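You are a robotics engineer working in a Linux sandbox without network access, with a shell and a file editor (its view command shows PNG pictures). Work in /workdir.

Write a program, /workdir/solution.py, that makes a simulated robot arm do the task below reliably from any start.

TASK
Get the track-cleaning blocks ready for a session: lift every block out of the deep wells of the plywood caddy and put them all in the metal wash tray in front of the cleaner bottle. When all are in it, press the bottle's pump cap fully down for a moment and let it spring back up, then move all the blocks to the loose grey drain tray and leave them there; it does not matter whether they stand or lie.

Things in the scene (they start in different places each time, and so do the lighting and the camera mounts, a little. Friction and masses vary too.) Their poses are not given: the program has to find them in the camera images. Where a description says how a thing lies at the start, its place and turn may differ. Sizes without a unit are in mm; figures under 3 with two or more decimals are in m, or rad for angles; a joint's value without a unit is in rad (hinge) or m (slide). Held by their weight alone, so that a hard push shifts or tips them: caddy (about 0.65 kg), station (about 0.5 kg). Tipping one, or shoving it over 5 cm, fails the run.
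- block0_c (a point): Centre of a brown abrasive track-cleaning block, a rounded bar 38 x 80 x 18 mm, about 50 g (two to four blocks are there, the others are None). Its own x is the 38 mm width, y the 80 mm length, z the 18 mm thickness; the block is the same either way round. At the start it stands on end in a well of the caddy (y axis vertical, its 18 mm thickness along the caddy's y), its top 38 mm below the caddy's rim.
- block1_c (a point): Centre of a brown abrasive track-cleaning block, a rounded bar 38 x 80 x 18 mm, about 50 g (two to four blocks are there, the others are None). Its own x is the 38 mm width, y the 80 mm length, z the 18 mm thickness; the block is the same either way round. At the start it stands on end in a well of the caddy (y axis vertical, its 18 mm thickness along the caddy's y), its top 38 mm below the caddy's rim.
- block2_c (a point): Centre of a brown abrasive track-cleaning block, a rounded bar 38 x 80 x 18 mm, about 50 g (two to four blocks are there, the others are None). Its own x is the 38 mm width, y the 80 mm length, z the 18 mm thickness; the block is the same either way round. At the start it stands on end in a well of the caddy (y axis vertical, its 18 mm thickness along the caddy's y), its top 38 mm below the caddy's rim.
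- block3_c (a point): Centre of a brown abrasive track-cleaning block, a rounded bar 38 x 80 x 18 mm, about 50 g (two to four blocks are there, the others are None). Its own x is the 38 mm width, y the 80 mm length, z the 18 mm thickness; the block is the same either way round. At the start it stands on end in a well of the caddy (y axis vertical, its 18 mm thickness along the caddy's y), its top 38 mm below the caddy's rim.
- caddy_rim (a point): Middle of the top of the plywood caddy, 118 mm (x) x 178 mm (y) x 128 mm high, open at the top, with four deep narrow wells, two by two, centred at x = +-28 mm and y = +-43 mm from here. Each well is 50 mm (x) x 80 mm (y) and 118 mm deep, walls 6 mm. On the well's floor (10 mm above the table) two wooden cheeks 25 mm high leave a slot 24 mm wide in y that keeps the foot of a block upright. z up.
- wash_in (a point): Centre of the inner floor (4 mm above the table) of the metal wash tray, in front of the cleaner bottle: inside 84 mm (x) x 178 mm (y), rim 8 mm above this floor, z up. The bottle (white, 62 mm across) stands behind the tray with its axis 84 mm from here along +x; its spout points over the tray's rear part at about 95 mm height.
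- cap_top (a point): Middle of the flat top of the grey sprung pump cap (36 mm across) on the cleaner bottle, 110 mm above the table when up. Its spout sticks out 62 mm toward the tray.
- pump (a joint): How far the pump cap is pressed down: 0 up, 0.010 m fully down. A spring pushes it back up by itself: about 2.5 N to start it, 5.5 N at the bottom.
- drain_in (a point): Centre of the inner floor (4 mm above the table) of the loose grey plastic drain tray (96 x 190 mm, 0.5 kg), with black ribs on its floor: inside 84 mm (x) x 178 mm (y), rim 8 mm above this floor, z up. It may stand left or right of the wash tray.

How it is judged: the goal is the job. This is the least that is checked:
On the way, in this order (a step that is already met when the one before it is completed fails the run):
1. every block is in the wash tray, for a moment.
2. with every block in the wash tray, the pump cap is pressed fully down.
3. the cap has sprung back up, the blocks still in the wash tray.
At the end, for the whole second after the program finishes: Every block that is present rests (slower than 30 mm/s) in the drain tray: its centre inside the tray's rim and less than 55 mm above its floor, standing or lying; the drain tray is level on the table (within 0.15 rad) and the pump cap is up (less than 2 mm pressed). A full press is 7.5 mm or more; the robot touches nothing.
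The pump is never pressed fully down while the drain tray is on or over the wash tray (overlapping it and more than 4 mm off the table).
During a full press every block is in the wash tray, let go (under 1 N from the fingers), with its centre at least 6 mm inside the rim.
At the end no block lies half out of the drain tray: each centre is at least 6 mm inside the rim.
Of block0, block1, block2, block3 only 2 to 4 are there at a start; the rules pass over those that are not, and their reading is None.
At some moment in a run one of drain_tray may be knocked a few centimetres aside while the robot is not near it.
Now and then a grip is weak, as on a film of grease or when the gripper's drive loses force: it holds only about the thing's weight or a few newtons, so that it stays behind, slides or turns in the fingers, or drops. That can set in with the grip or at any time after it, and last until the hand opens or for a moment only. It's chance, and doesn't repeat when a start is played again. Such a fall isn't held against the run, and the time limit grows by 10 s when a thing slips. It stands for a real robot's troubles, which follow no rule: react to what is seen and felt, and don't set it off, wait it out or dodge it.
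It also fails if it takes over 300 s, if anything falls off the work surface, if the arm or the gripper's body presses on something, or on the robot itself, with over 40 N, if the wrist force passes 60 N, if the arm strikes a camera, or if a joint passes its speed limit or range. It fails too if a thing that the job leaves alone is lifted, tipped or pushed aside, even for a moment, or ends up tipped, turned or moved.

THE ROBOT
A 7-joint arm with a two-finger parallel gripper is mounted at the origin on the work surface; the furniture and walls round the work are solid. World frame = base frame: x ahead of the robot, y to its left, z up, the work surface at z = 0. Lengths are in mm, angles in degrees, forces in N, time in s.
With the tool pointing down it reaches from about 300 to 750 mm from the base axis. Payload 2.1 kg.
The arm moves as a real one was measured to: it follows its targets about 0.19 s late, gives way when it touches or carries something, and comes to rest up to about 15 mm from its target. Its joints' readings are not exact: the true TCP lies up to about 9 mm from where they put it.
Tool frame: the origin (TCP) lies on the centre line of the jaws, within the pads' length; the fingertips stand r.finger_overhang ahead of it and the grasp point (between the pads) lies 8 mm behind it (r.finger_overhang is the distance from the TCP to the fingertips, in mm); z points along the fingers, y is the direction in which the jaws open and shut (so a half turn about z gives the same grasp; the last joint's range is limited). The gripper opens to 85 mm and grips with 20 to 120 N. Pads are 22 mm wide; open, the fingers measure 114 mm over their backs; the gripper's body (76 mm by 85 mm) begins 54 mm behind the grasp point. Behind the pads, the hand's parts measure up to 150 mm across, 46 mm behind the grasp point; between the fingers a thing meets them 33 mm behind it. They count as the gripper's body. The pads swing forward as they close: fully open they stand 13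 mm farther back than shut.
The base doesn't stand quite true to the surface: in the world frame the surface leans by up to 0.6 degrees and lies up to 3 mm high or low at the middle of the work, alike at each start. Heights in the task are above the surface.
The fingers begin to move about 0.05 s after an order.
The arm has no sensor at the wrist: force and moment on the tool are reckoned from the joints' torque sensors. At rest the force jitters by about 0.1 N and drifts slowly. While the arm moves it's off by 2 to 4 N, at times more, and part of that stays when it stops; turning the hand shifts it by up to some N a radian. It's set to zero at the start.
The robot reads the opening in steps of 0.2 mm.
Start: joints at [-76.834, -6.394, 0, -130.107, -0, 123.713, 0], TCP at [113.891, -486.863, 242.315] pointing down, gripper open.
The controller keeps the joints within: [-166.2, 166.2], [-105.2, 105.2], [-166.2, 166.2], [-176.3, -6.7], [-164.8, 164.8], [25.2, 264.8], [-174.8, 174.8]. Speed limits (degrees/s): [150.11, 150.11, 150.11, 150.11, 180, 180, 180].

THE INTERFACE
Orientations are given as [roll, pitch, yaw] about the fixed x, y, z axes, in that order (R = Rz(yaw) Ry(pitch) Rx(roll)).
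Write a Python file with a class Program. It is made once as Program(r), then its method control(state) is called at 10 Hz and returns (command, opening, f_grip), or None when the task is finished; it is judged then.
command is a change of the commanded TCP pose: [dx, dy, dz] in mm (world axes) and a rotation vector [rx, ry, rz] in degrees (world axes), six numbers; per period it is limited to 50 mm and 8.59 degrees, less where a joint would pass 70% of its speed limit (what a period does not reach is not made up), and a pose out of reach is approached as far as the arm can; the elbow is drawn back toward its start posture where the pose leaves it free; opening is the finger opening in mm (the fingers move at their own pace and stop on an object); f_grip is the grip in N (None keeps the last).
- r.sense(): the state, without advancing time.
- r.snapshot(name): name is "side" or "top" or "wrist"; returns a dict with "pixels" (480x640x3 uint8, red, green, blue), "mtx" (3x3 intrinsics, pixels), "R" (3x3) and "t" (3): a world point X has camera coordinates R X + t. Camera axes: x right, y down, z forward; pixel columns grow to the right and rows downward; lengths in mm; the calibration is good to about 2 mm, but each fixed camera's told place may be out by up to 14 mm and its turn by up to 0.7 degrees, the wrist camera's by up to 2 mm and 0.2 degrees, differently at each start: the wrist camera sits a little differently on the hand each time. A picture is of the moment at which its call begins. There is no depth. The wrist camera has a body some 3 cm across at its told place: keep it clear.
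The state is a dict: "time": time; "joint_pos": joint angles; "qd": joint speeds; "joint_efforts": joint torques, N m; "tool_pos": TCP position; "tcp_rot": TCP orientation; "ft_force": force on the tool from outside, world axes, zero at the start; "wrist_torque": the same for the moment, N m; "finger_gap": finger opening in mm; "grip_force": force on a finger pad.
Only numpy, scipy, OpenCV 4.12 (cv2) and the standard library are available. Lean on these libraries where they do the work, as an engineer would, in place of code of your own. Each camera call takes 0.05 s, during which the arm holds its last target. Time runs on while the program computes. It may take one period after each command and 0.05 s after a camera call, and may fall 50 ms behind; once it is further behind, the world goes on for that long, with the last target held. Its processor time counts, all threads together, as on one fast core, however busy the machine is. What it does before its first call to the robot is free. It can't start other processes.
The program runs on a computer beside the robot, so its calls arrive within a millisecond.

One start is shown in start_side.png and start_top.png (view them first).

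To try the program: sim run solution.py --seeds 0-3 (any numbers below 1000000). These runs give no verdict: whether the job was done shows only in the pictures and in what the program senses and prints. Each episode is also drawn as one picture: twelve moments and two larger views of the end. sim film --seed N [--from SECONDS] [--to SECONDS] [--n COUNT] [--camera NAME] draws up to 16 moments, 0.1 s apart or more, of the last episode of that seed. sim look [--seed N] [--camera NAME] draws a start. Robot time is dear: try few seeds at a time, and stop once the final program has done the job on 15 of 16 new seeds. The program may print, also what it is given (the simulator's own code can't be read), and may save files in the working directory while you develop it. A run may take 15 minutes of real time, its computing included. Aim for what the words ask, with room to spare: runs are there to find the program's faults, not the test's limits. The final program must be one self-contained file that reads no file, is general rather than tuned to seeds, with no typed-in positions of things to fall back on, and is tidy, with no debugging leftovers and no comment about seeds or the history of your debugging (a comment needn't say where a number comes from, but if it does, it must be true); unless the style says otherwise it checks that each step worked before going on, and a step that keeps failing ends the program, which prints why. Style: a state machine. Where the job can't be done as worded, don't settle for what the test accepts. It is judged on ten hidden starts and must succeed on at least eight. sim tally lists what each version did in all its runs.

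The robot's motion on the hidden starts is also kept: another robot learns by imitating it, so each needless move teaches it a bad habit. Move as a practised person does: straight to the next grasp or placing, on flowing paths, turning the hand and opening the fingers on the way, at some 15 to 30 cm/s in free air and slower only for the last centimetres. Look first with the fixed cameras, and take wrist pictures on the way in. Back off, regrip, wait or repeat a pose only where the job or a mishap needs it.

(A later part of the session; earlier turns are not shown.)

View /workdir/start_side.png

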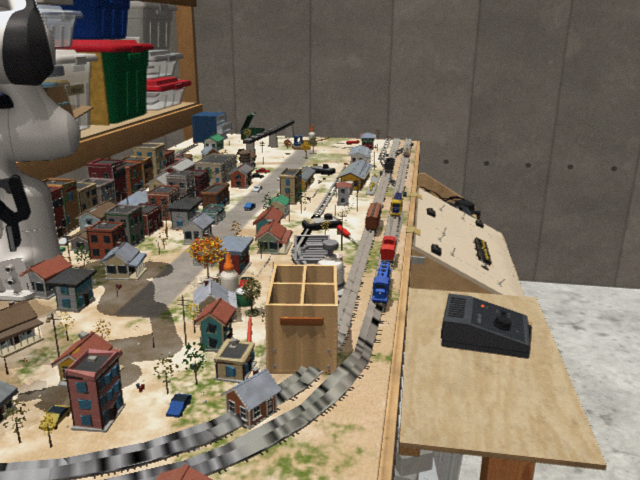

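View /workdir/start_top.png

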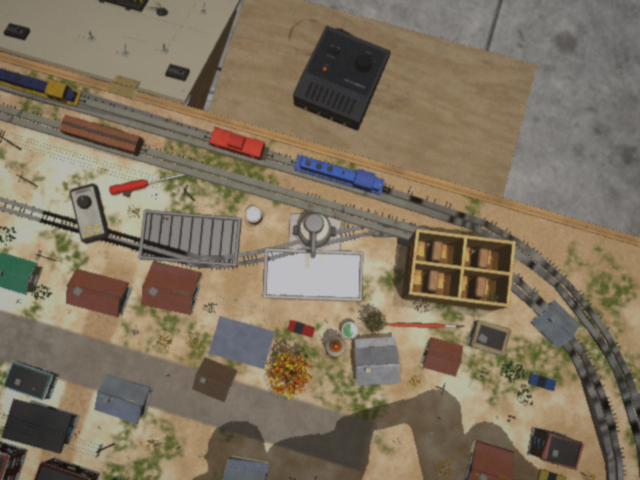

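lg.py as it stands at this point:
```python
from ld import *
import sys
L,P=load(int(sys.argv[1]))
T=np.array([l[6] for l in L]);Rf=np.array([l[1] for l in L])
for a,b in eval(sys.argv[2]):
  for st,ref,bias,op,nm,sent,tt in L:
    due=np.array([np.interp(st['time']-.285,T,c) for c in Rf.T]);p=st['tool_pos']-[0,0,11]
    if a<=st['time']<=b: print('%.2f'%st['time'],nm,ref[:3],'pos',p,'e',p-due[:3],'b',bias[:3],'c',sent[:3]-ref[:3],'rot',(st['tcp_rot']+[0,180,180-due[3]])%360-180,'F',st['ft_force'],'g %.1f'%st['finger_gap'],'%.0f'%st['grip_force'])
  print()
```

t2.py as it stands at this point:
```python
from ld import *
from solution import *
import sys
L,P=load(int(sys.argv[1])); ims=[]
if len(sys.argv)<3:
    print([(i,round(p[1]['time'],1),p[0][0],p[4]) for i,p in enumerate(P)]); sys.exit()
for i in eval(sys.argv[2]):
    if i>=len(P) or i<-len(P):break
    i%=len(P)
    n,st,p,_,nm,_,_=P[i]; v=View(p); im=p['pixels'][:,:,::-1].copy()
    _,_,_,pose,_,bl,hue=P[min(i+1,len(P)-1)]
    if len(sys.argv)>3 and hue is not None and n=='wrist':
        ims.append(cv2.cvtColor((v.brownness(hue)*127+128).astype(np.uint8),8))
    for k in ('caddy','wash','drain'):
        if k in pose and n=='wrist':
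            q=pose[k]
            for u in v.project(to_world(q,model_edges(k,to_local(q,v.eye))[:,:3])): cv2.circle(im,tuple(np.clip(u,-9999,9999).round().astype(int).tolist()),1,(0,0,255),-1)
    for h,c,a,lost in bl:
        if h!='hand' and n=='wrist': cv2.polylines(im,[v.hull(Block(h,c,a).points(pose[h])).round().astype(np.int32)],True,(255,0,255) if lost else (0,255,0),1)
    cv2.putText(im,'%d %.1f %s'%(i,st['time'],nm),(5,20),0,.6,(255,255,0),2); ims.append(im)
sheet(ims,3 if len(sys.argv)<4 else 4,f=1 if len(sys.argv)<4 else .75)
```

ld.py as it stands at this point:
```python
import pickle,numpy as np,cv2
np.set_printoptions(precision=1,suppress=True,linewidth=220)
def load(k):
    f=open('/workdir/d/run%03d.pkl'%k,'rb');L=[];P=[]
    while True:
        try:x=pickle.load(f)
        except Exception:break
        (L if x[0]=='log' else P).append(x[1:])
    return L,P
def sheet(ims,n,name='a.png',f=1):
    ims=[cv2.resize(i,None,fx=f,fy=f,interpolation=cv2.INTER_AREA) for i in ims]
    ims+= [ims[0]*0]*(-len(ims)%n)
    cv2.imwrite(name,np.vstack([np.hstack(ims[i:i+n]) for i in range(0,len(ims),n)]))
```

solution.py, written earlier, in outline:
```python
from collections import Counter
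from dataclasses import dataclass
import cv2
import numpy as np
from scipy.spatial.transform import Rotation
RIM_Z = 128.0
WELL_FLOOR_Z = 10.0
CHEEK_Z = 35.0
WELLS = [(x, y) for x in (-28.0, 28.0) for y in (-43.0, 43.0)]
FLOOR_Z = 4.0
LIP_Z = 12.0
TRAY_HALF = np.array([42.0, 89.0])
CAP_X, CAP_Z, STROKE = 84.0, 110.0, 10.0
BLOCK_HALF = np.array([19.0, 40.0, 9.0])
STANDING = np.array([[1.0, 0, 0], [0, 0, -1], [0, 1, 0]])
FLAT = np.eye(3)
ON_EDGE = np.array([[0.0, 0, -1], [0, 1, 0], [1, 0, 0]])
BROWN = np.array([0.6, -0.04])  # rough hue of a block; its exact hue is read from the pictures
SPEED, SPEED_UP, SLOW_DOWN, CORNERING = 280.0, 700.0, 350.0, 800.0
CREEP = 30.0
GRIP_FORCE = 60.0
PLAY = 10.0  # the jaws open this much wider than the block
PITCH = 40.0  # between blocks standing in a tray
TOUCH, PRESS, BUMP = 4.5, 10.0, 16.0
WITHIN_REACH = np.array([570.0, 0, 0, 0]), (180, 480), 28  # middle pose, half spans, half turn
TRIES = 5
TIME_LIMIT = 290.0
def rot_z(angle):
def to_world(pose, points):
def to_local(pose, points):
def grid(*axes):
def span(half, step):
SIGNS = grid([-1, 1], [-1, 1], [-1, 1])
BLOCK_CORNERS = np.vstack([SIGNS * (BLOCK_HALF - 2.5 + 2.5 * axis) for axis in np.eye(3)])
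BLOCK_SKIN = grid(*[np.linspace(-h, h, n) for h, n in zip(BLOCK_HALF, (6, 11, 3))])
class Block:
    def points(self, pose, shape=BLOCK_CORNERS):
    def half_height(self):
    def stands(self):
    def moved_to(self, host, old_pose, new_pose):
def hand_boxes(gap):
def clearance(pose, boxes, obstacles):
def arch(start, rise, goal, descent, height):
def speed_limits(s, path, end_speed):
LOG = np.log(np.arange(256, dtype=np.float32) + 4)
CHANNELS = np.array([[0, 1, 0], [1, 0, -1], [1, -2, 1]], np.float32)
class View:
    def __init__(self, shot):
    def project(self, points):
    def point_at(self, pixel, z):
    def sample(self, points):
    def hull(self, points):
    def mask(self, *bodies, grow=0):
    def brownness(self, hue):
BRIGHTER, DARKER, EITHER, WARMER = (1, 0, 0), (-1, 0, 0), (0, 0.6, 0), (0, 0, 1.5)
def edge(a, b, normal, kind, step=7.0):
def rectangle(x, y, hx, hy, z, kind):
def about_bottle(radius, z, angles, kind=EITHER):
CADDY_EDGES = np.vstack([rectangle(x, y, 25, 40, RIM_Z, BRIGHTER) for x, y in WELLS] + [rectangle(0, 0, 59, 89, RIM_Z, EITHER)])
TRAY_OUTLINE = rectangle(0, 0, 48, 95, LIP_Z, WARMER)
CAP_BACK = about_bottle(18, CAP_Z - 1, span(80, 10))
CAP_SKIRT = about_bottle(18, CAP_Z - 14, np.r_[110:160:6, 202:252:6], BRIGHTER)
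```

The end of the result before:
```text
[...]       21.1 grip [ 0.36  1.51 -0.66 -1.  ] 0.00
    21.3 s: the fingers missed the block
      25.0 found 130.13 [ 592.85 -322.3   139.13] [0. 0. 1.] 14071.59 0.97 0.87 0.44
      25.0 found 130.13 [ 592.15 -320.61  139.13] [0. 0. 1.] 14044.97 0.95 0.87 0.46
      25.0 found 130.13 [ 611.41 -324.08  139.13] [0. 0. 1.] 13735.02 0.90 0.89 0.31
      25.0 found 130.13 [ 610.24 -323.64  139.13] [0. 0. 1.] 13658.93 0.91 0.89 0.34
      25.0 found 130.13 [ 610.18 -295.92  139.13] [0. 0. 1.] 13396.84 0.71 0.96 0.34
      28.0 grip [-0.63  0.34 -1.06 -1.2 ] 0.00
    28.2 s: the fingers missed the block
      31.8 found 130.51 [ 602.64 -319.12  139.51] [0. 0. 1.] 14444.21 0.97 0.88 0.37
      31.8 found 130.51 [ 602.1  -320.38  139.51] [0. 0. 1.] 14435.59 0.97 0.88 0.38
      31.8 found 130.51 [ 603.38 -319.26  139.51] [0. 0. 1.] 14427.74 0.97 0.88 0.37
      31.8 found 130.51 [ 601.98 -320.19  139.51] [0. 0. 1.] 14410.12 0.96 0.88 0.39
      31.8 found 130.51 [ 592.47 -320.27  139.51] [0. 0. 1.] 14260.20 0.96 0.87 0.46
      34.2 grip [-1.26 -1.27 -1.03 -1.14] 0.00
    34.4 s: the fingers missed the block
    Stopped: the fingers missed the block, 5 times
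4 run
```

```bash
cd /workdir; awk '/^seed 3/,0' out.txt | head -32;  awk '/^seed 1/,/^seed 2/' out.txt | head -70; python3 lg.py 5 "[(3,4.8)]"; python3 t2.py 4 "[1,2,3,4]" e; cp a.png b.png; python3 t2.py 5 "[1,2,3,5,12,13,20,21]" e; python3 t2.py 5;  python3 t2.py 7
```

View /workdir/b.png

View /workdir/a.png

```text
seed 3: ran (35.72 s, 1.57 s of it while the program computed)
  peaks (forces smoothed over 0.04 s; joint_speed as a share of its limit): {'wrist_N': 33.83, 'joint_speed': 0.43}
  printed:
    record 4
      0.0 state survey
      0.1 caddy [ 573.31 -338.66    0.      1.62] 0.44
      0.1 wash [540.48 -64.94   0.    -1.23] 0.56
      0.1 drain [686.26 183.8   -0.   -11.68] 0.61
      0.1 [ 0.59 -0.01  0.59 -0.01  0.74 -0.13  0.74 -0.17] 2
      0.2 state choose
      0.2 state reach
      2.0 refine caddy [ 544.23 -336.51   -0.3     2.13] 0.04 0.08
      2.4 refine caddy [ 542.56 -337.36    1.11    0.48] 0.11 0.08
      2.4 hue [ 0.6 -0.2]
      2.4 check caddy [-28. -43.  50.] [0. 0. 0.] 0.64 1.00 0.00
      2.4 check caddy [-28.  43.  50.] [-2.  4.  0.] 0.61 0.98 0.00
      2.4 check caddy [ 28. -43.  50.] [ 4. -4.  0.] 0.32 1.00 0.00
      2.4 RECOUNT True [ 30.  -46.2  50. ]
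      2.4 check caddy [28. 43. 50.] [2. 3. 0.] 0.31 1.00 0.00
      2.4 RECOUNT True [29.  45.4 50. ]
      2.4 check caddy [-29.   46.2  50. ] [0. 4. 0.] 0.42 0.97 0.00
      2.8 refine caddy [ 542.47 -337.01    1.2    -0.23] 0.12
      2.8 check caddy [-29.   49.4  50. ] [0. 0. 0.] 0.62 0.97 0.00
      3.2 state grip
      4.2 grip [ 0.62 -4.27 36.87 -0.31] 0.00
    4.3 s: the fingers missed the block
      4.3 state choose
      4.3 state search
      6.8 refine caddy [ 548.93 -342.93    1.58    3.42] 0.07 0.19
      6.8 check caddy [-28. -43.  50.] [-4.  4.  0.] 0.84 0.37 0.00
      6.8 check caddy [ 30.  -46.2  50. ] [ 0. -4.  0.] 0.73 0.82 0.00
      6.8 check caddy [29.  45.4 50. ] [4. 1. 0.] 0.79 0.90 0.00
seed 1: ran (35.71 s, 0.61 s of it while the program computed)
  peaks (forces smoothed over 0.04 s; joint_speed as a share of its limit): {'wrist_N': 13.18, 'joint_speed': 0.38}
  printed:
    record 5
      0.0 state survey
      0.1 caddy [ 566.72 -308.     -0.      7.9 ] 0.58
      0.1 wash [543.27  -9.46  -0.    -3.88] 0.51
      0.1 drain [626.52 207.55  -0.    -3.57] 0.54
      0.1 [ 0.7  -0.07  0.87 -0.28  0.7  -0.07  0.86 -0.27] 2
      0.2 state choose
      0.2 state reach
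      2.2 refine caddy [ 575.31 -338.     -0.41    8.17] 0.10 0.17
      2.5 refine caddy [ 575.67 -338.58   -0.85    8.06] 0.29 0.29
      2.5 hue [ 0.61 -0.07]
      2.5 check caddy [-28. -43.  50.] [ 2. -1.  0.] 0.89 0.88 0.00
      2.5 check caddy [-28.  43.  50.] [-4. -4.  0.] 0.77 0.00 0.00
      2.5 check caddy [ 28. -43.  50.] [-4. -1.  0.] 0.44 0.91 0.00
      2.5 check caddy [28. 43. 50.] [-4. -4.  0.] 0.41 0.00 0.00
      2.5 check caddy [ 26.  -43.8  50. ] [-2.  0.  0.] 0.22 0.92 0.00
      2.9 refine caddy [ 575.78 -338.34   -1.18    8.04] 0.44
      2.9 check caddy [ 25.  -43.8  50. ] [0. 0. 0.] 0.51 0.92 0.00
      3.5 state grip
      4.5 grip [ 0.31 -0.76  3.24 -0.48] 0.00
    4.7 s: the fingers missed the block
      4.7 state choose
      4.7 state search
      7.2 refine caddy [ 575.71 -339.98   -0.85    7.7 ] 0.53 0.53
      7.2 check caddy [-27.  -43.8  50. ] [ 2. -1.  0.] 1.04 0.83 0.00
      7.2 check caddy [-28.  43.  50.] [ 2. -4.  0.] 1.03 0.00 0.00
      7.2 check caddy [ 28. -43.  50.] [-2.  0.  0.] 0.81 0.89 0.00
      7.2 adopted caddy [ 27. -43.  50.] [0. 1. 0.]
      7.2 state choose
      7.2 state reach
      7.4 refine caddy [ 576.08 -340.19   -0.17    7.76] 0.56
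      7.4 check caddy [ 27. -43.  50.] [-2.  1.  0.] 0.80 0.87 0.00
      7.8 refine caddy [ 575.81 -339.61   -0.05    7.84] 0.51
      7.8 check caddy [ 26.  -42.2  50. ] [0. 0. 0.] 0.74 0.86 0.00
      8.5 state grip
      9.5 grip [ 0.72 -0.53 -4.48  0.54] 15.73
      9.5 state carry
      9.5 placing [-6.37 26.   79.52  0.  ] 0.00
      11.6 refine wash [556.65 -39.62  -0.96  -3.4 ] 0.48 0.48
      12.0 refine wash [557.43 -39.2   -1.07  -3.39] 0.47 0.47
      12.8 state set_down
      13.3 set [ 0.56 -0.63 -1.04 -0.15] True
      13.5 state choose
      13.5 state reach
      15.1 refine caddy [ 576.89 -336.9     0.32    8.56] 0.30
      15.1 check caddy [-26.  -44.6  50. ] [ 0. -1.  0.] 0.70 0.94 0.00
      15.5 refine caddy [ 576.54 -337.07    0.29    8.65] 0.24
      15.5 check caddy [-26.  -45.4  50. ] [-2.  1.  0.] 0.63 0.95 0.00
      16.1 state grip
      17.2 grip [ 2.01 -0.6  -4.61  0.08] 15.73
      17.2 state carry
      17.2 placing [ -8.11 -14.    79.39   0.  ] 0.00
      19.1 refine wash [555.61 -40.02  -1.17  -3.67] 0.45
      19.1 check wash [-7.65 25.34 44.  ] [ 2. -2.  0.] 1.03 0.32 0.00
    19.1 s: a block has moved in the wash tray
      19.1 state choose
      19.1 state search
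      21.3 refine wash [559.35 -40.88  -1.22  -3.77] 0.59 0.59
      21.3 check caddy [-28. -43.  50.] [-4. -4.  0.] 0.00 0.00 0.00
      21.3 check caddy [-28.  43.  50.] [-4. -4.  0.] 0.00 0.00 0.00
      21.3 check caddy [ 28. -43.  50.] [-4. -4.  0.] 0.00 0.00 0.00
      21.3 check caddy [28. 43. 50.] [-4. -4.  0.] 0.00 0.00 0.00
      21.4 found 0.93 [ 690.57 -359.76    9.93] [0. 0. 1.] 1.07 0.00 0.92 0.08
      21.4 found 20.93 [ 697.33 -334.95   39.93] [1. 0. 0.] 1.04 0.00 0.91 0.09
      21.4 found 0.93 [ 687.89 -336.35   40.93] [0. 1. 0.] 0.94 0.00 0.89 0.09
      21.4 found 20.93 [ 690.74 -342.88   29.93] [0. 0. 1.] 0.65 0.00 1.00 0.11
      21.4 found 0.93 [ 707.16 -346.82   19.93] [1. 0. 0.] 0.63 0.00 1.00 0.10
3.07 reach [ 606.7 -378.2  109.5] pos [ 607.8 -377.7  145. ] e [ 1.1  0.4 -4.2] b [-0.5 -0.1  4.6] c [ 0.9 -3.6  2.2] rot [-0.1  0.4  0.5] F [0.7 5.2 0.8] g 27.9 0
3.17 reach [ 606.7 -378.2  102.2] pos [ 607.1 -378.5  131. ] e [ 0.5 -0.3 -1.1] b [-0.5 -0.   4.7] c [ 1.1 -3.4  1.6] rot [-0.3  0.3  0.5] F [1.1 4.5 0. ] g 27.9 0
3.27 reach [ 606.7 -378.2   98.3] pos [ 606.2 -379.1  119. ] e [-0.5 -0.9  0.5] b [-0.5  0.1  4.7] c [ 1.4 -3.1  1.2] rot [-0.4  0.3  0.5] F [0.5 4.4 0.5] g 27.9 0
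3.37 reach [ 606.7 -378.2   96.8] pos [ 605.5 -379.4  109.2] e [-1.2 -1.2  0.8] b [-0.3  0.3  4.5] c [ 1.5 -2.7  0.1] rot [-0.5  0.5  0.5] F [0.5 5.7 0.4] g 27.9 0
3.47 grip [ 606.7 -378.2   93.8] pos [ 605.2 -379.6  101.9] e [-1.4 -1.4  0.3] b [-0.   0.5  4.5] c [ 1.4 -2.4 -2.9] rot [-0.6  0.6  0.5] F [1.3 4.7 0.5] g 27.9 0
3.57 grip [ 606.7 -378.2   90.8] pos [ 605.3 -379.7   97.6] e [-1.4 -1.5 -0.6] b [0.2 0.8 4.5] c [ 1.8 -2.1 -1.7] rot [-0.7  0.7  0.6] F [ 2.   5.4 -0.2] g 27.9 0
3.67 grip [ 606.7 -378.2   87.8] pos [ 605.1 -379.9   94.6] e [-1.5 -1.7 -1.8] b [0.4 1.  4.5] c [ 2.1 -1.8 -1.7] rot [-0.8  0.8  0.6] F [1.3 5.  0.3] g 27.9 0
3.77 grip [ 606.7 -378.2   84.8] pos [ 605.3 -379.9   91.8] e [-1.4 -1.7 -1.6] b [0.7 1.3 4.5] c [ 2.2 -1.5 -1.7] rot [-0.8  0.8  0.5] F [ 0.9  6.2 -1.1] g 27.9 0
3.87 grip [ 606.7 -378.2   81.8] pos [ 605.7 -379.8   89.6] e [-1.  -1.6 -0.8] b [-0.3  2.3  4.5] c [ 1.1 -0.5 -1.7] rot [-0.8  0.7  0.3] F [-0.9  6.1  6.6] g 27.9 4
3.97 grip [ 606.7 -378.2   78.8] pos [ 606.3 -379.6   90.2] e [-0.4 -1.4  2.8] b [-1.8  3.6  4.5] c [-0.6  0.7 -1.7] rot [-0.7  0.6  0.1] F [-1.8  6.7 11.1] g 22.1 6
4.07 grip [ 606.7 -378.2   75.8] pos [ 606.8 -379.3   90.7] e [ 0.2 -1.1  6.4] b [-3.4  4.7  4.5] c [-2.4  1.7 -1.6] rot [-0.7  0.4 -0. ] F [-1.9  6.6  7.6] g 20.1 4
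4.17 grip [ 606.7 -378.2   90.6] pos [ 607.1 -379.1   90.6] e [ 0.4 -0.9  9.2] b [-3.4  4.7  4.5] c [-2.6  1.4 -1.4] rot [-0.7  0.4 -0.1] F [-2.   6.6  9.9] g 20.1 5
4.27 grip [ 606.7 -378.2   90.6] pos [ 607.3 -378.9   91. ] e [ 0.7 -0.7 12.6] b [-3.4  4.7  4.5] c [-2.6  1.4 -1.4] rot [-0.7  0.3 -0.3] F [-2.   6.3 10.9] g 14.1 6
4.37 grip [ 606.7 -378.2   90.6] pos [ 607.2 -378.9   92.2] e [ 0.6 -0.7 14.2] b [-3.4  4.7  4.5] c [-2.6  1.3 -1.4] rot [-0.7  0.3 -0.4] F [-1.   5.7  2.4] g 0.6 1
4.47 grip [ 606.7 -378.2   90.6] pos [ 607.  -379.    92.1] e [ 0.3 -0.8  1.5] b [-3.5  4.8  4.5] c [-2.7  1.7 -1.4] rot [-0.7  0.3 -0.5] F [-1.   5.2  3.3] g 0.0 2
4.57 grip [ 606.7 -378.2   90.6] pos [ 606.8 -379.2   92. ] e [ 0.1 -1.   1.5] b [-3.5  5.   4.5] c [-2.7  1.9 -1.4] rot [-0.7  0.3 -0.5] F [-0.5  5.1  3.4] g 6.0 2
4.67 search [ 606.7 -378.2   97.6] pos [ 606.2 -379.    91.3] e [-0.5 -0.8  0.8] b [-3.4  5.1  4.4] c [-7.5  4.9 11.7] rot [-0.6  0.3 -0.5] F [ 0.5  4.9 -0. ] g 20.9 0
4.77 search [ 606.7 -378.2  111.6] pos [ 605.3 -378.1   89.9] e [-1.3  0.1 -0.6] b [-3.2  5.1  4.5] c [-6.5  5.3 16.6] rot [-0.4  0.3 -0.4] F [1.2 4.9 2.1] g 27.9 1

[(0, 0.0, 't', 'survey'), (1, 2.1, 'w', 'reach'), (2, 2.5, 'w', 'reach'), (3, 2.8, 'w', 'reach'), (4, 6.2, 'w', 'search'), (5, 7.1, 'w', 'search'), (6, 7.4, 'w', 'reach'), (7, 7.7, 'w', 'reach'), (8, 11.6, 'w', 'carry'), (9, 11.9, 'w', 'carry'), (10, 15.1, 'w', 'reach'), (11, 15.4, 'w', 'reach'), (12, 19.1, 'w', 'carry'), (13, 20.3, 'w', 'search'), (14, 21.3, 'w', 'search'), (15, 21.4, 't', 'search'), (16, 22.1, 'w', 'search'), (17, 23.0, 'w', 'search'), (18, 23.1, 't', 'search'), (19, 24.8, 'w', 'search'), (20, 25.8, 'w', 'search'), (21, 25.9, 't', 'search'), (22, 27.4, 'w', 'search'), (23, 28.4, 'w', 'search'), (24, 30.2, 'w', 'search'), (25, 31.2, 'w', 'search'), (26, 31.3, 't', 'search'), (27, 33.3, 'w', 'search'), (28, 34.2, 'w', 'search'), (29, 34.4, 't', 'search')]
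[(0, 0.0, 't', 'survey'), (1, 3.2, 'w', 'reach'), (2, 3.5, 'w', 'reach'), (3, 3.9, 'w', 'reach'), (4, 7.0, 'w', 'carry'), (5, 7.4, 'w', 'carry'), (6, 10.3, 'w', 'reach'), (7, 10.7, 'w', 'reach'), (8, 14.2, 'w', 'carry'), (9, 14.6, 'w', 'carry'), (10, 16.9, 'w', 'pump'), (11, 18.9, 'w', 'reach'), (12, 19.2, 'w', 'reach'), (13, 19.9, 't', 'grip'), (14, 22.1, 'w', 'carry'), (15, 22.5, 'w', 'carry'), (16, 25.6, 'w', 'reach'), (17, 25.9, 'w', 'reach'), (18, 26.6, 't', 'grip'), (19, 28.7, 'w', 'carry'), (20, 29.1, 'w', 'carry'), (21, 31.7, 'w', 'inspect'), (22, 31.8, 't', None)]
```

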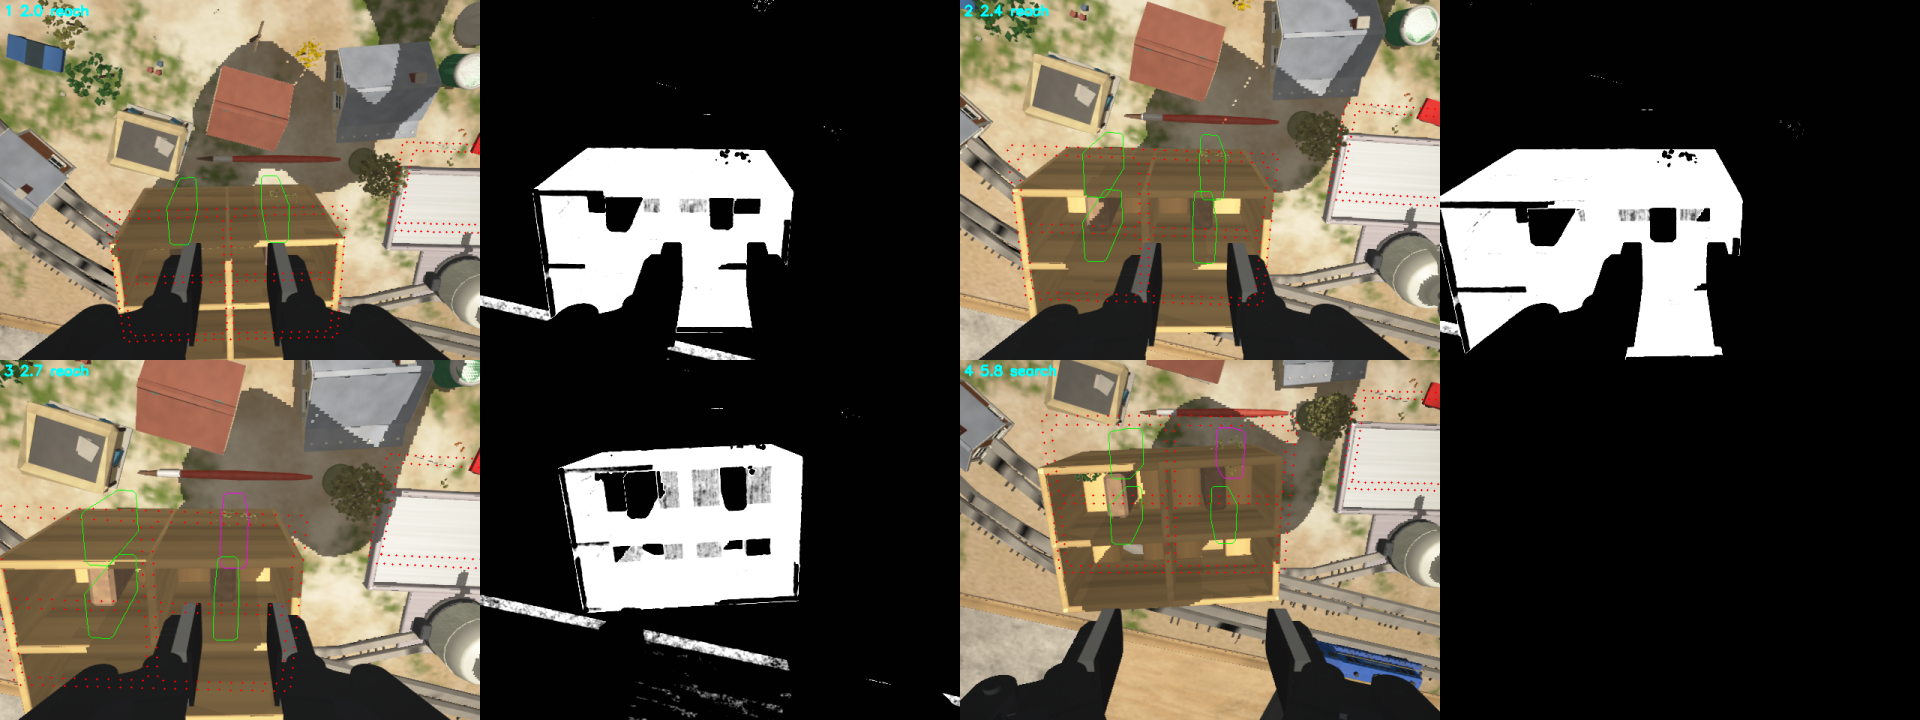

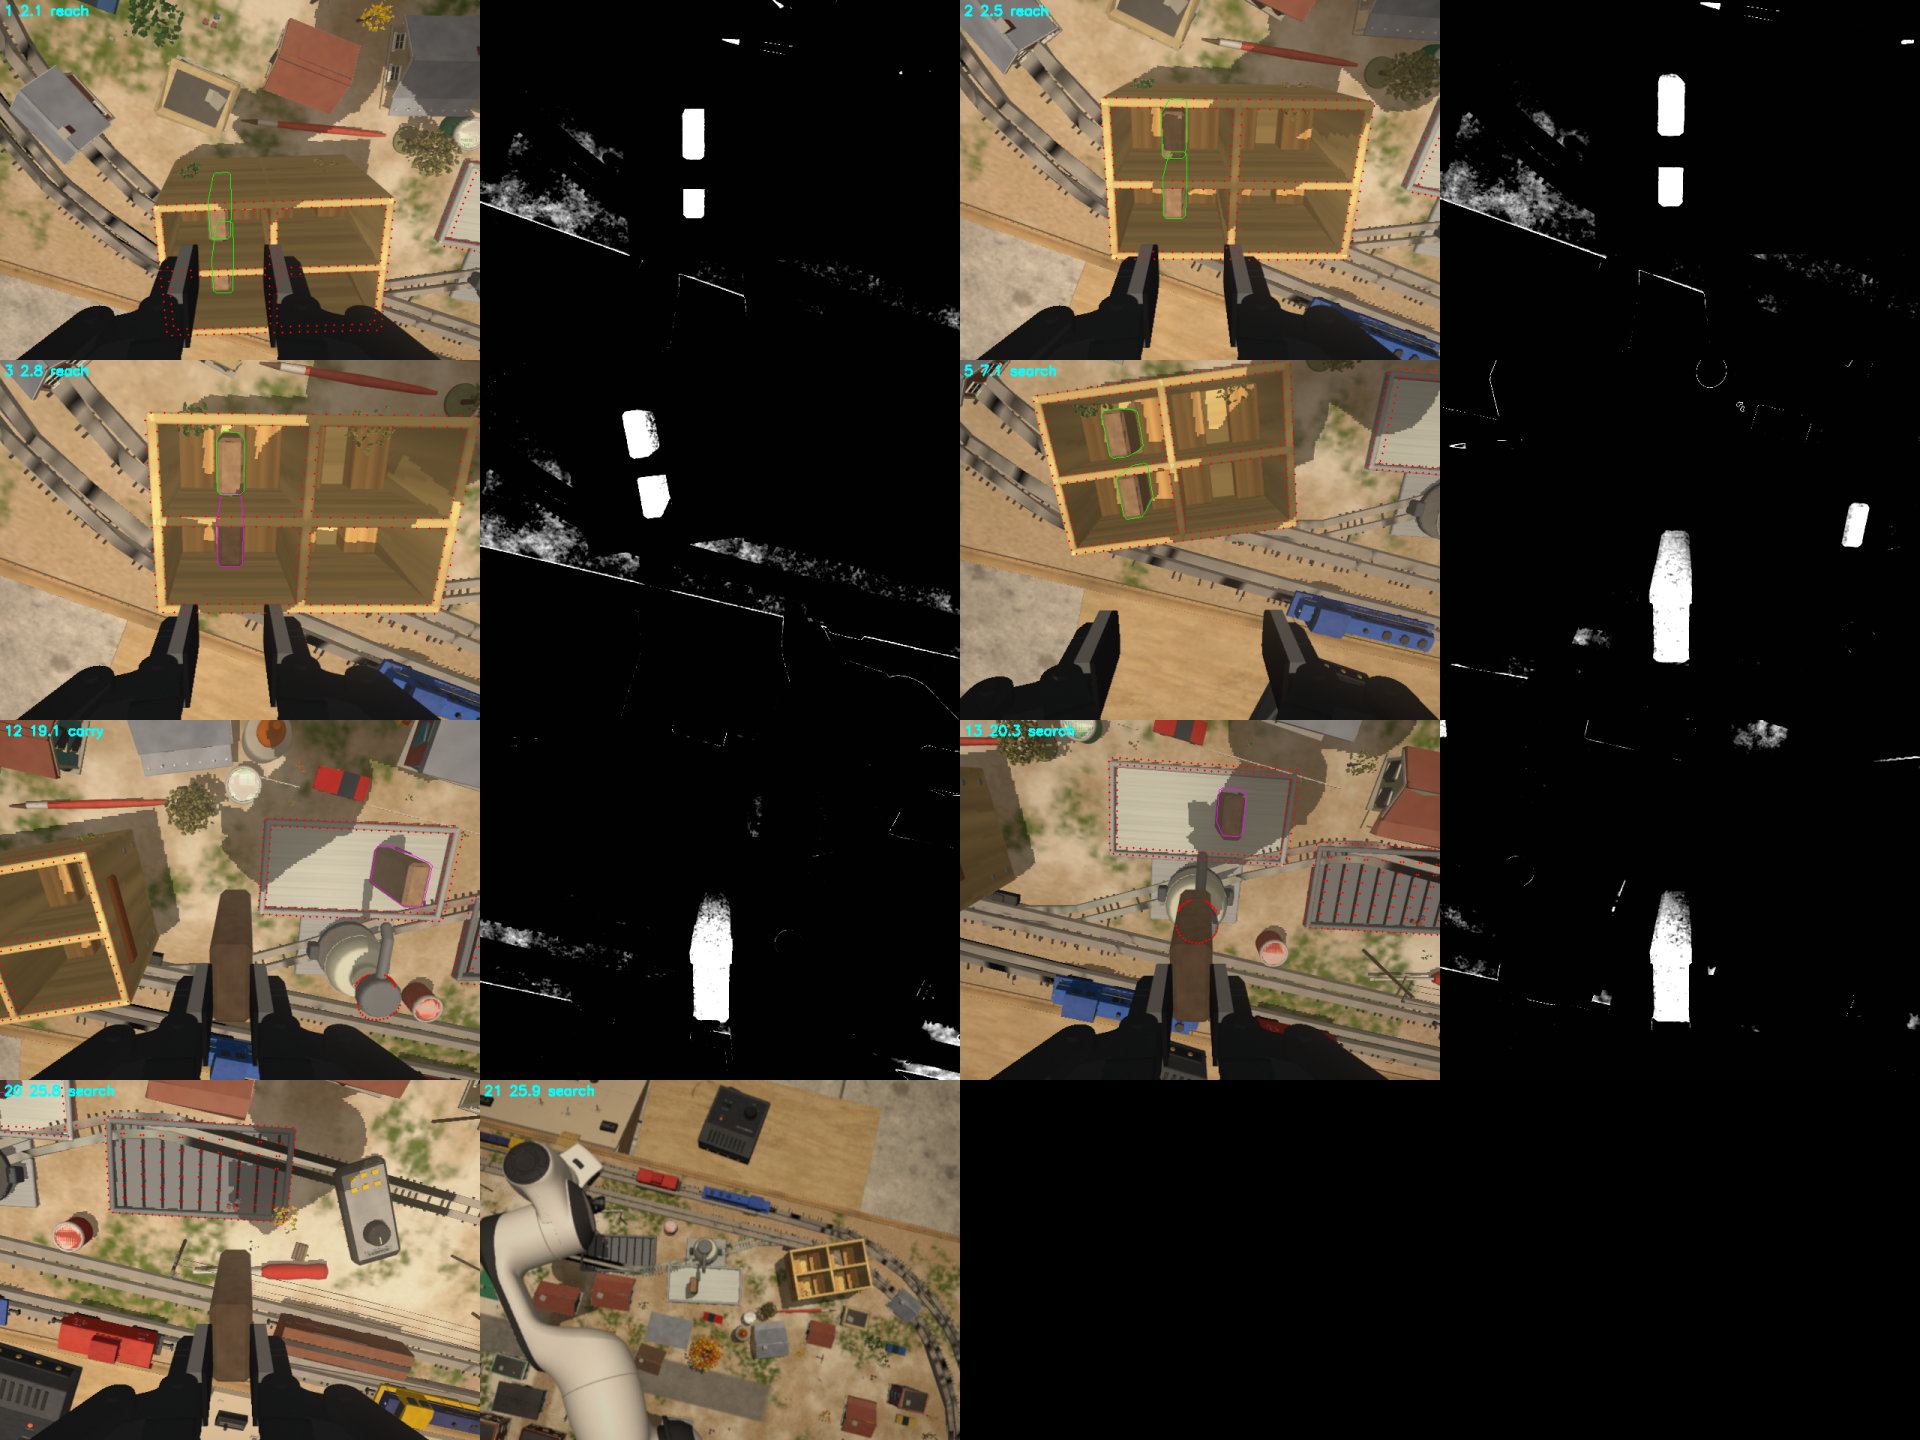

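```bash
cd /workdir; cat > t6.py <<'E'
from ld import *
from solution import *
from scipy.spatial.transform import Rotation as Ro
np.set_printoptions(precision=2)
ims=[]
for k in (3,4,5,6,7):
  L,P=load(k);H=[];offs=[]
  for i,(n,st,p,pose,nm,bl,hue) in enumerate(P[:-1]):
    if n!='wrist':continue
    v=View(p);pose,bl=P[i+1][3],P[i+1][5]
    ax=Ro.from_euler('xyz',st['tcp_rot'],degrees=True).as_matrix()*[1,-1,-1];tips=st['tool_pos']-11*ax[:,2]
    ys=span(60,.2);pts=grid([-13],ys,np.arange(24,36.)).reshape(len(ys),12,3)@ax.T+tips
    dark=v.sample(pts)[...,0]<np.log(36);o=[]
    for c in dark.T:
        r=np.flatnonzero(c&(ys>0));l=np.flatnonzero(c&(ys<0))
        if len(r) and len(l):o.append((ys[r[0]]+ys[l[-1]])/2)
    offs.append(np.median(o))
    if i==3: ims.append(p['pixels'][280:,160:480,::-1])
    if k==4: continue
    for h,c,a,lost in bl:
        if h in('wash','drain'):
            pts=Block(h,c,a).points(pose[h],BLOCK_CORNERS*.6)
            m=v.mask(pts)&(v.image[...,0]>3.1); m[320:]=0
            if m.sum()>300:H.append(np.median(v.image[m],0))
  print(k,P[-1][6],'offsets',np.array(offs))
  if H:print(np.array(H).T)
sheet([cv2.resize(i,None,fx=2,fy=2) for i in ims],3)
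E
python3 t6.py; sim film --seed 1 --from 3.4 --to 4.5 --n 12 --camera wrist
```

```text
3 [ 0.51 -0.04] offsets [-0.1  -0.1  -0.1  -0.1  -0.1  -0.15 -0.1  -0.1  -0.15 -0.1  -0.1  -0.1  -0.1  -0.1  -0.1  -0.1  -0.15 -0.1  -0.1  -0.1  -0.2  -0.3  -0.1   2.25 -0.2  -0.2  -0.1  -1.85 -0.2  -0.2  -0.05 -0.1  -0.3  -0.3  -0.1 ]
[[ 4.91  3.77  3.74  4.77  3.91  3.84  4.83  3.86  4.18  3.86  3.9   3.84  4.19  3.94  4.94  3.96  3.95  3.77  3.88  4.23  3.94  3.8   3.95  3.95  3.97  4.24  3.81  4.02  4.53  3.83  4.8   3.85  3.88  3.77  3.96  3.87
   4.15  4.45  3.76  3.76  3.93  3.77  3.82  3.86  4.46  3.96  4.3   3.68  3.86  3.84  3.82  3.81  4.09  3.88  4.41  3.91  3.99  4.26  3.9   4.04]
 [ 0.07  0.45  0.48  0.07  0.44  0.44  0.07  0.45  0.49  0.44  0.44  0.43  0.47  0.44  0.07  0.44  0.5   0.45  0.5   0.5   0.5   0.45  0.51  0.5   0.51  0.5   0.49  0.5   0.04  0.49  0.52  0.49  0.5   0.49  0.5   0.44
   0.48  0.06  0.49  0.5   0.5   0.5   0.43  0.46  0.04  0.43  0.49  0.5   0.51  0.45  0.46  0.44  0.48  0.43  0.04  0.44  0.5   0.48  0.49  0.5 ]
 [-0.01 -0.03 -0.03 -0.01 -0.03 -0.03 -0.01 -0.03 -0.03 -0.03 -0.03 -0.02 -0.03 -0.03 -0.01 -0.03 -0.03 -0.03 -0.03 -0.03 -0.03 -0.03 -0.03 -0.03 -0.03 -0.03 -0.03 -0.03 -0.06 -0.04 -0.04 -0.03 -0.03 -0.03 -0.03 -0.03
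  -0.03 -0.05 -0.03 -0.05 -0.03 -0.03 -0.02 -0.03 -0.07 -0.03 -0.03 -0.03 -0.03 -0.03 -0.03 -0.03 -0.03 -0.03 -0.06 -0.03 -0.03 -0.03 -0.03 -0.03]]
4 [ 0.6 -0.2] offsets [0.4 0.4 0.3 0.3 0.3 0.3 0.3 0.3 0.3 0.3 0.3 0.3 0.3 0.3 0.3 0.3 0.3 0.3 0.3 0.3 0.3 0.3 0.3]
5 [ 0.61 -0.07] offsets [-0.8  -0.7  -0.7  -0.7  -0.7  -0.75 -0.7  -0.8  -0.8  -0.75 -0.8  -0.8  -0.8  -0.8  -0.8  -0.8  -0.8  -0.8  -0.8  -0.8  -0.8  -0.8  -0.8  -0.8 ]
[[ 4.62  4.4   4.32  4.88  4.86  4.28  4.88  4.33  4.34  4.88]
 [ 0.18  0.41  0.48  0.55  0.55  0.49  0.55  0.47  0.47  0.55]
 [-0.09 -0.05 -0.05 -0.05 -0.05 -0.04 -0.05 -0.05 -0.05 -0.05]]
6 [ 0.47 -0.04] offsets [ 0.75  0.8   0.8   0.8   0.8   0.8   0.8   0.8   0.8   0.8   0.8   0.8   0.8  -0.1   0.85  0.7   0.8   0.8   0.8   0.7   0.85  0.8   0.75  0.8   0.9   0.9   0.8 ]
[[ 4.59  4.    4.05  4.07  4.62  4.13  4.05  4.06  4.7   4.09  4.06  4.12  4.12  4.09  4.13  4.14  4.16  4.11  4.16  4.14  4.91  4.12  4.14  4.13  4.17  4.11  4.11  4.26  4.26  4.07  4.07  4.23  4.06  4.23  4.27  4.26
   4.19  4.22  4.23]
 [ 0.09  0.46  0.45  0.46  0.08  0.46  0.45  0.46  0.08  0.46  0.46  0.46  0.46  0.46  0.45  0.46  0.46  0.42  0.45  0.38  0.14  0.4   0.4   0.44  0.45  0.45  0.39  0.44  0.01  0.4   0.45  0.47  0.45  0.44  0.01  0.44
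   0.45  0.45  0.45]
 [-0.01 -0.04 -0.04 -0.04 -0.01 -0.04 -0.04 -0.04 -0.01 -0.04 -0.04 -0.04 -0.04 -0.04 -0.04 -0.04 -0.04 -0.03 -0.04 -0.03 -0.04 -0.03 -0.03 -0.04 -0.04 -0.04 -0.03 -0.04 -0.03 -0.03 -0.04 -0.05 -0.04 -0.04 -0.03 -0.04
  -0.04 -0.04 -0.04]]
7 [ 0.53 -0.05] offsets [ 0.5   0.5   0.5   0.6   0.55  0.5   0.5   0.5   0.5  -0.1   0.6   0.65  0.5   0.5   0.5   4.6   0.55  0.6   0.5 ]
[[ 5.24  4.31  4.13  5.28  4.74  4.78  4.74  4.78  4.72  4.71  4.81  3.65  4.22  3.64  3.79  4.67  4.76  4.44]
 [ 0.09  0.52  0.52  0.09  0.54  0.54  0.54  0.54  0.54  0.54  0.19  0.45  0.53  0.5   0.5   0.18  0.53  0.51]
 [-0.03 -0.05 -0.04 -0.03 -0.05 -0.05 -0.05 -0.05 -0.05 -0.05 -0.04 -0.04 -0.05 -0.04 -0.04 -0.03 -0.05 -0.05]]
picture: /workdir/pics/part_0_1.png
```

View /workdir/pics/part_0_1.png

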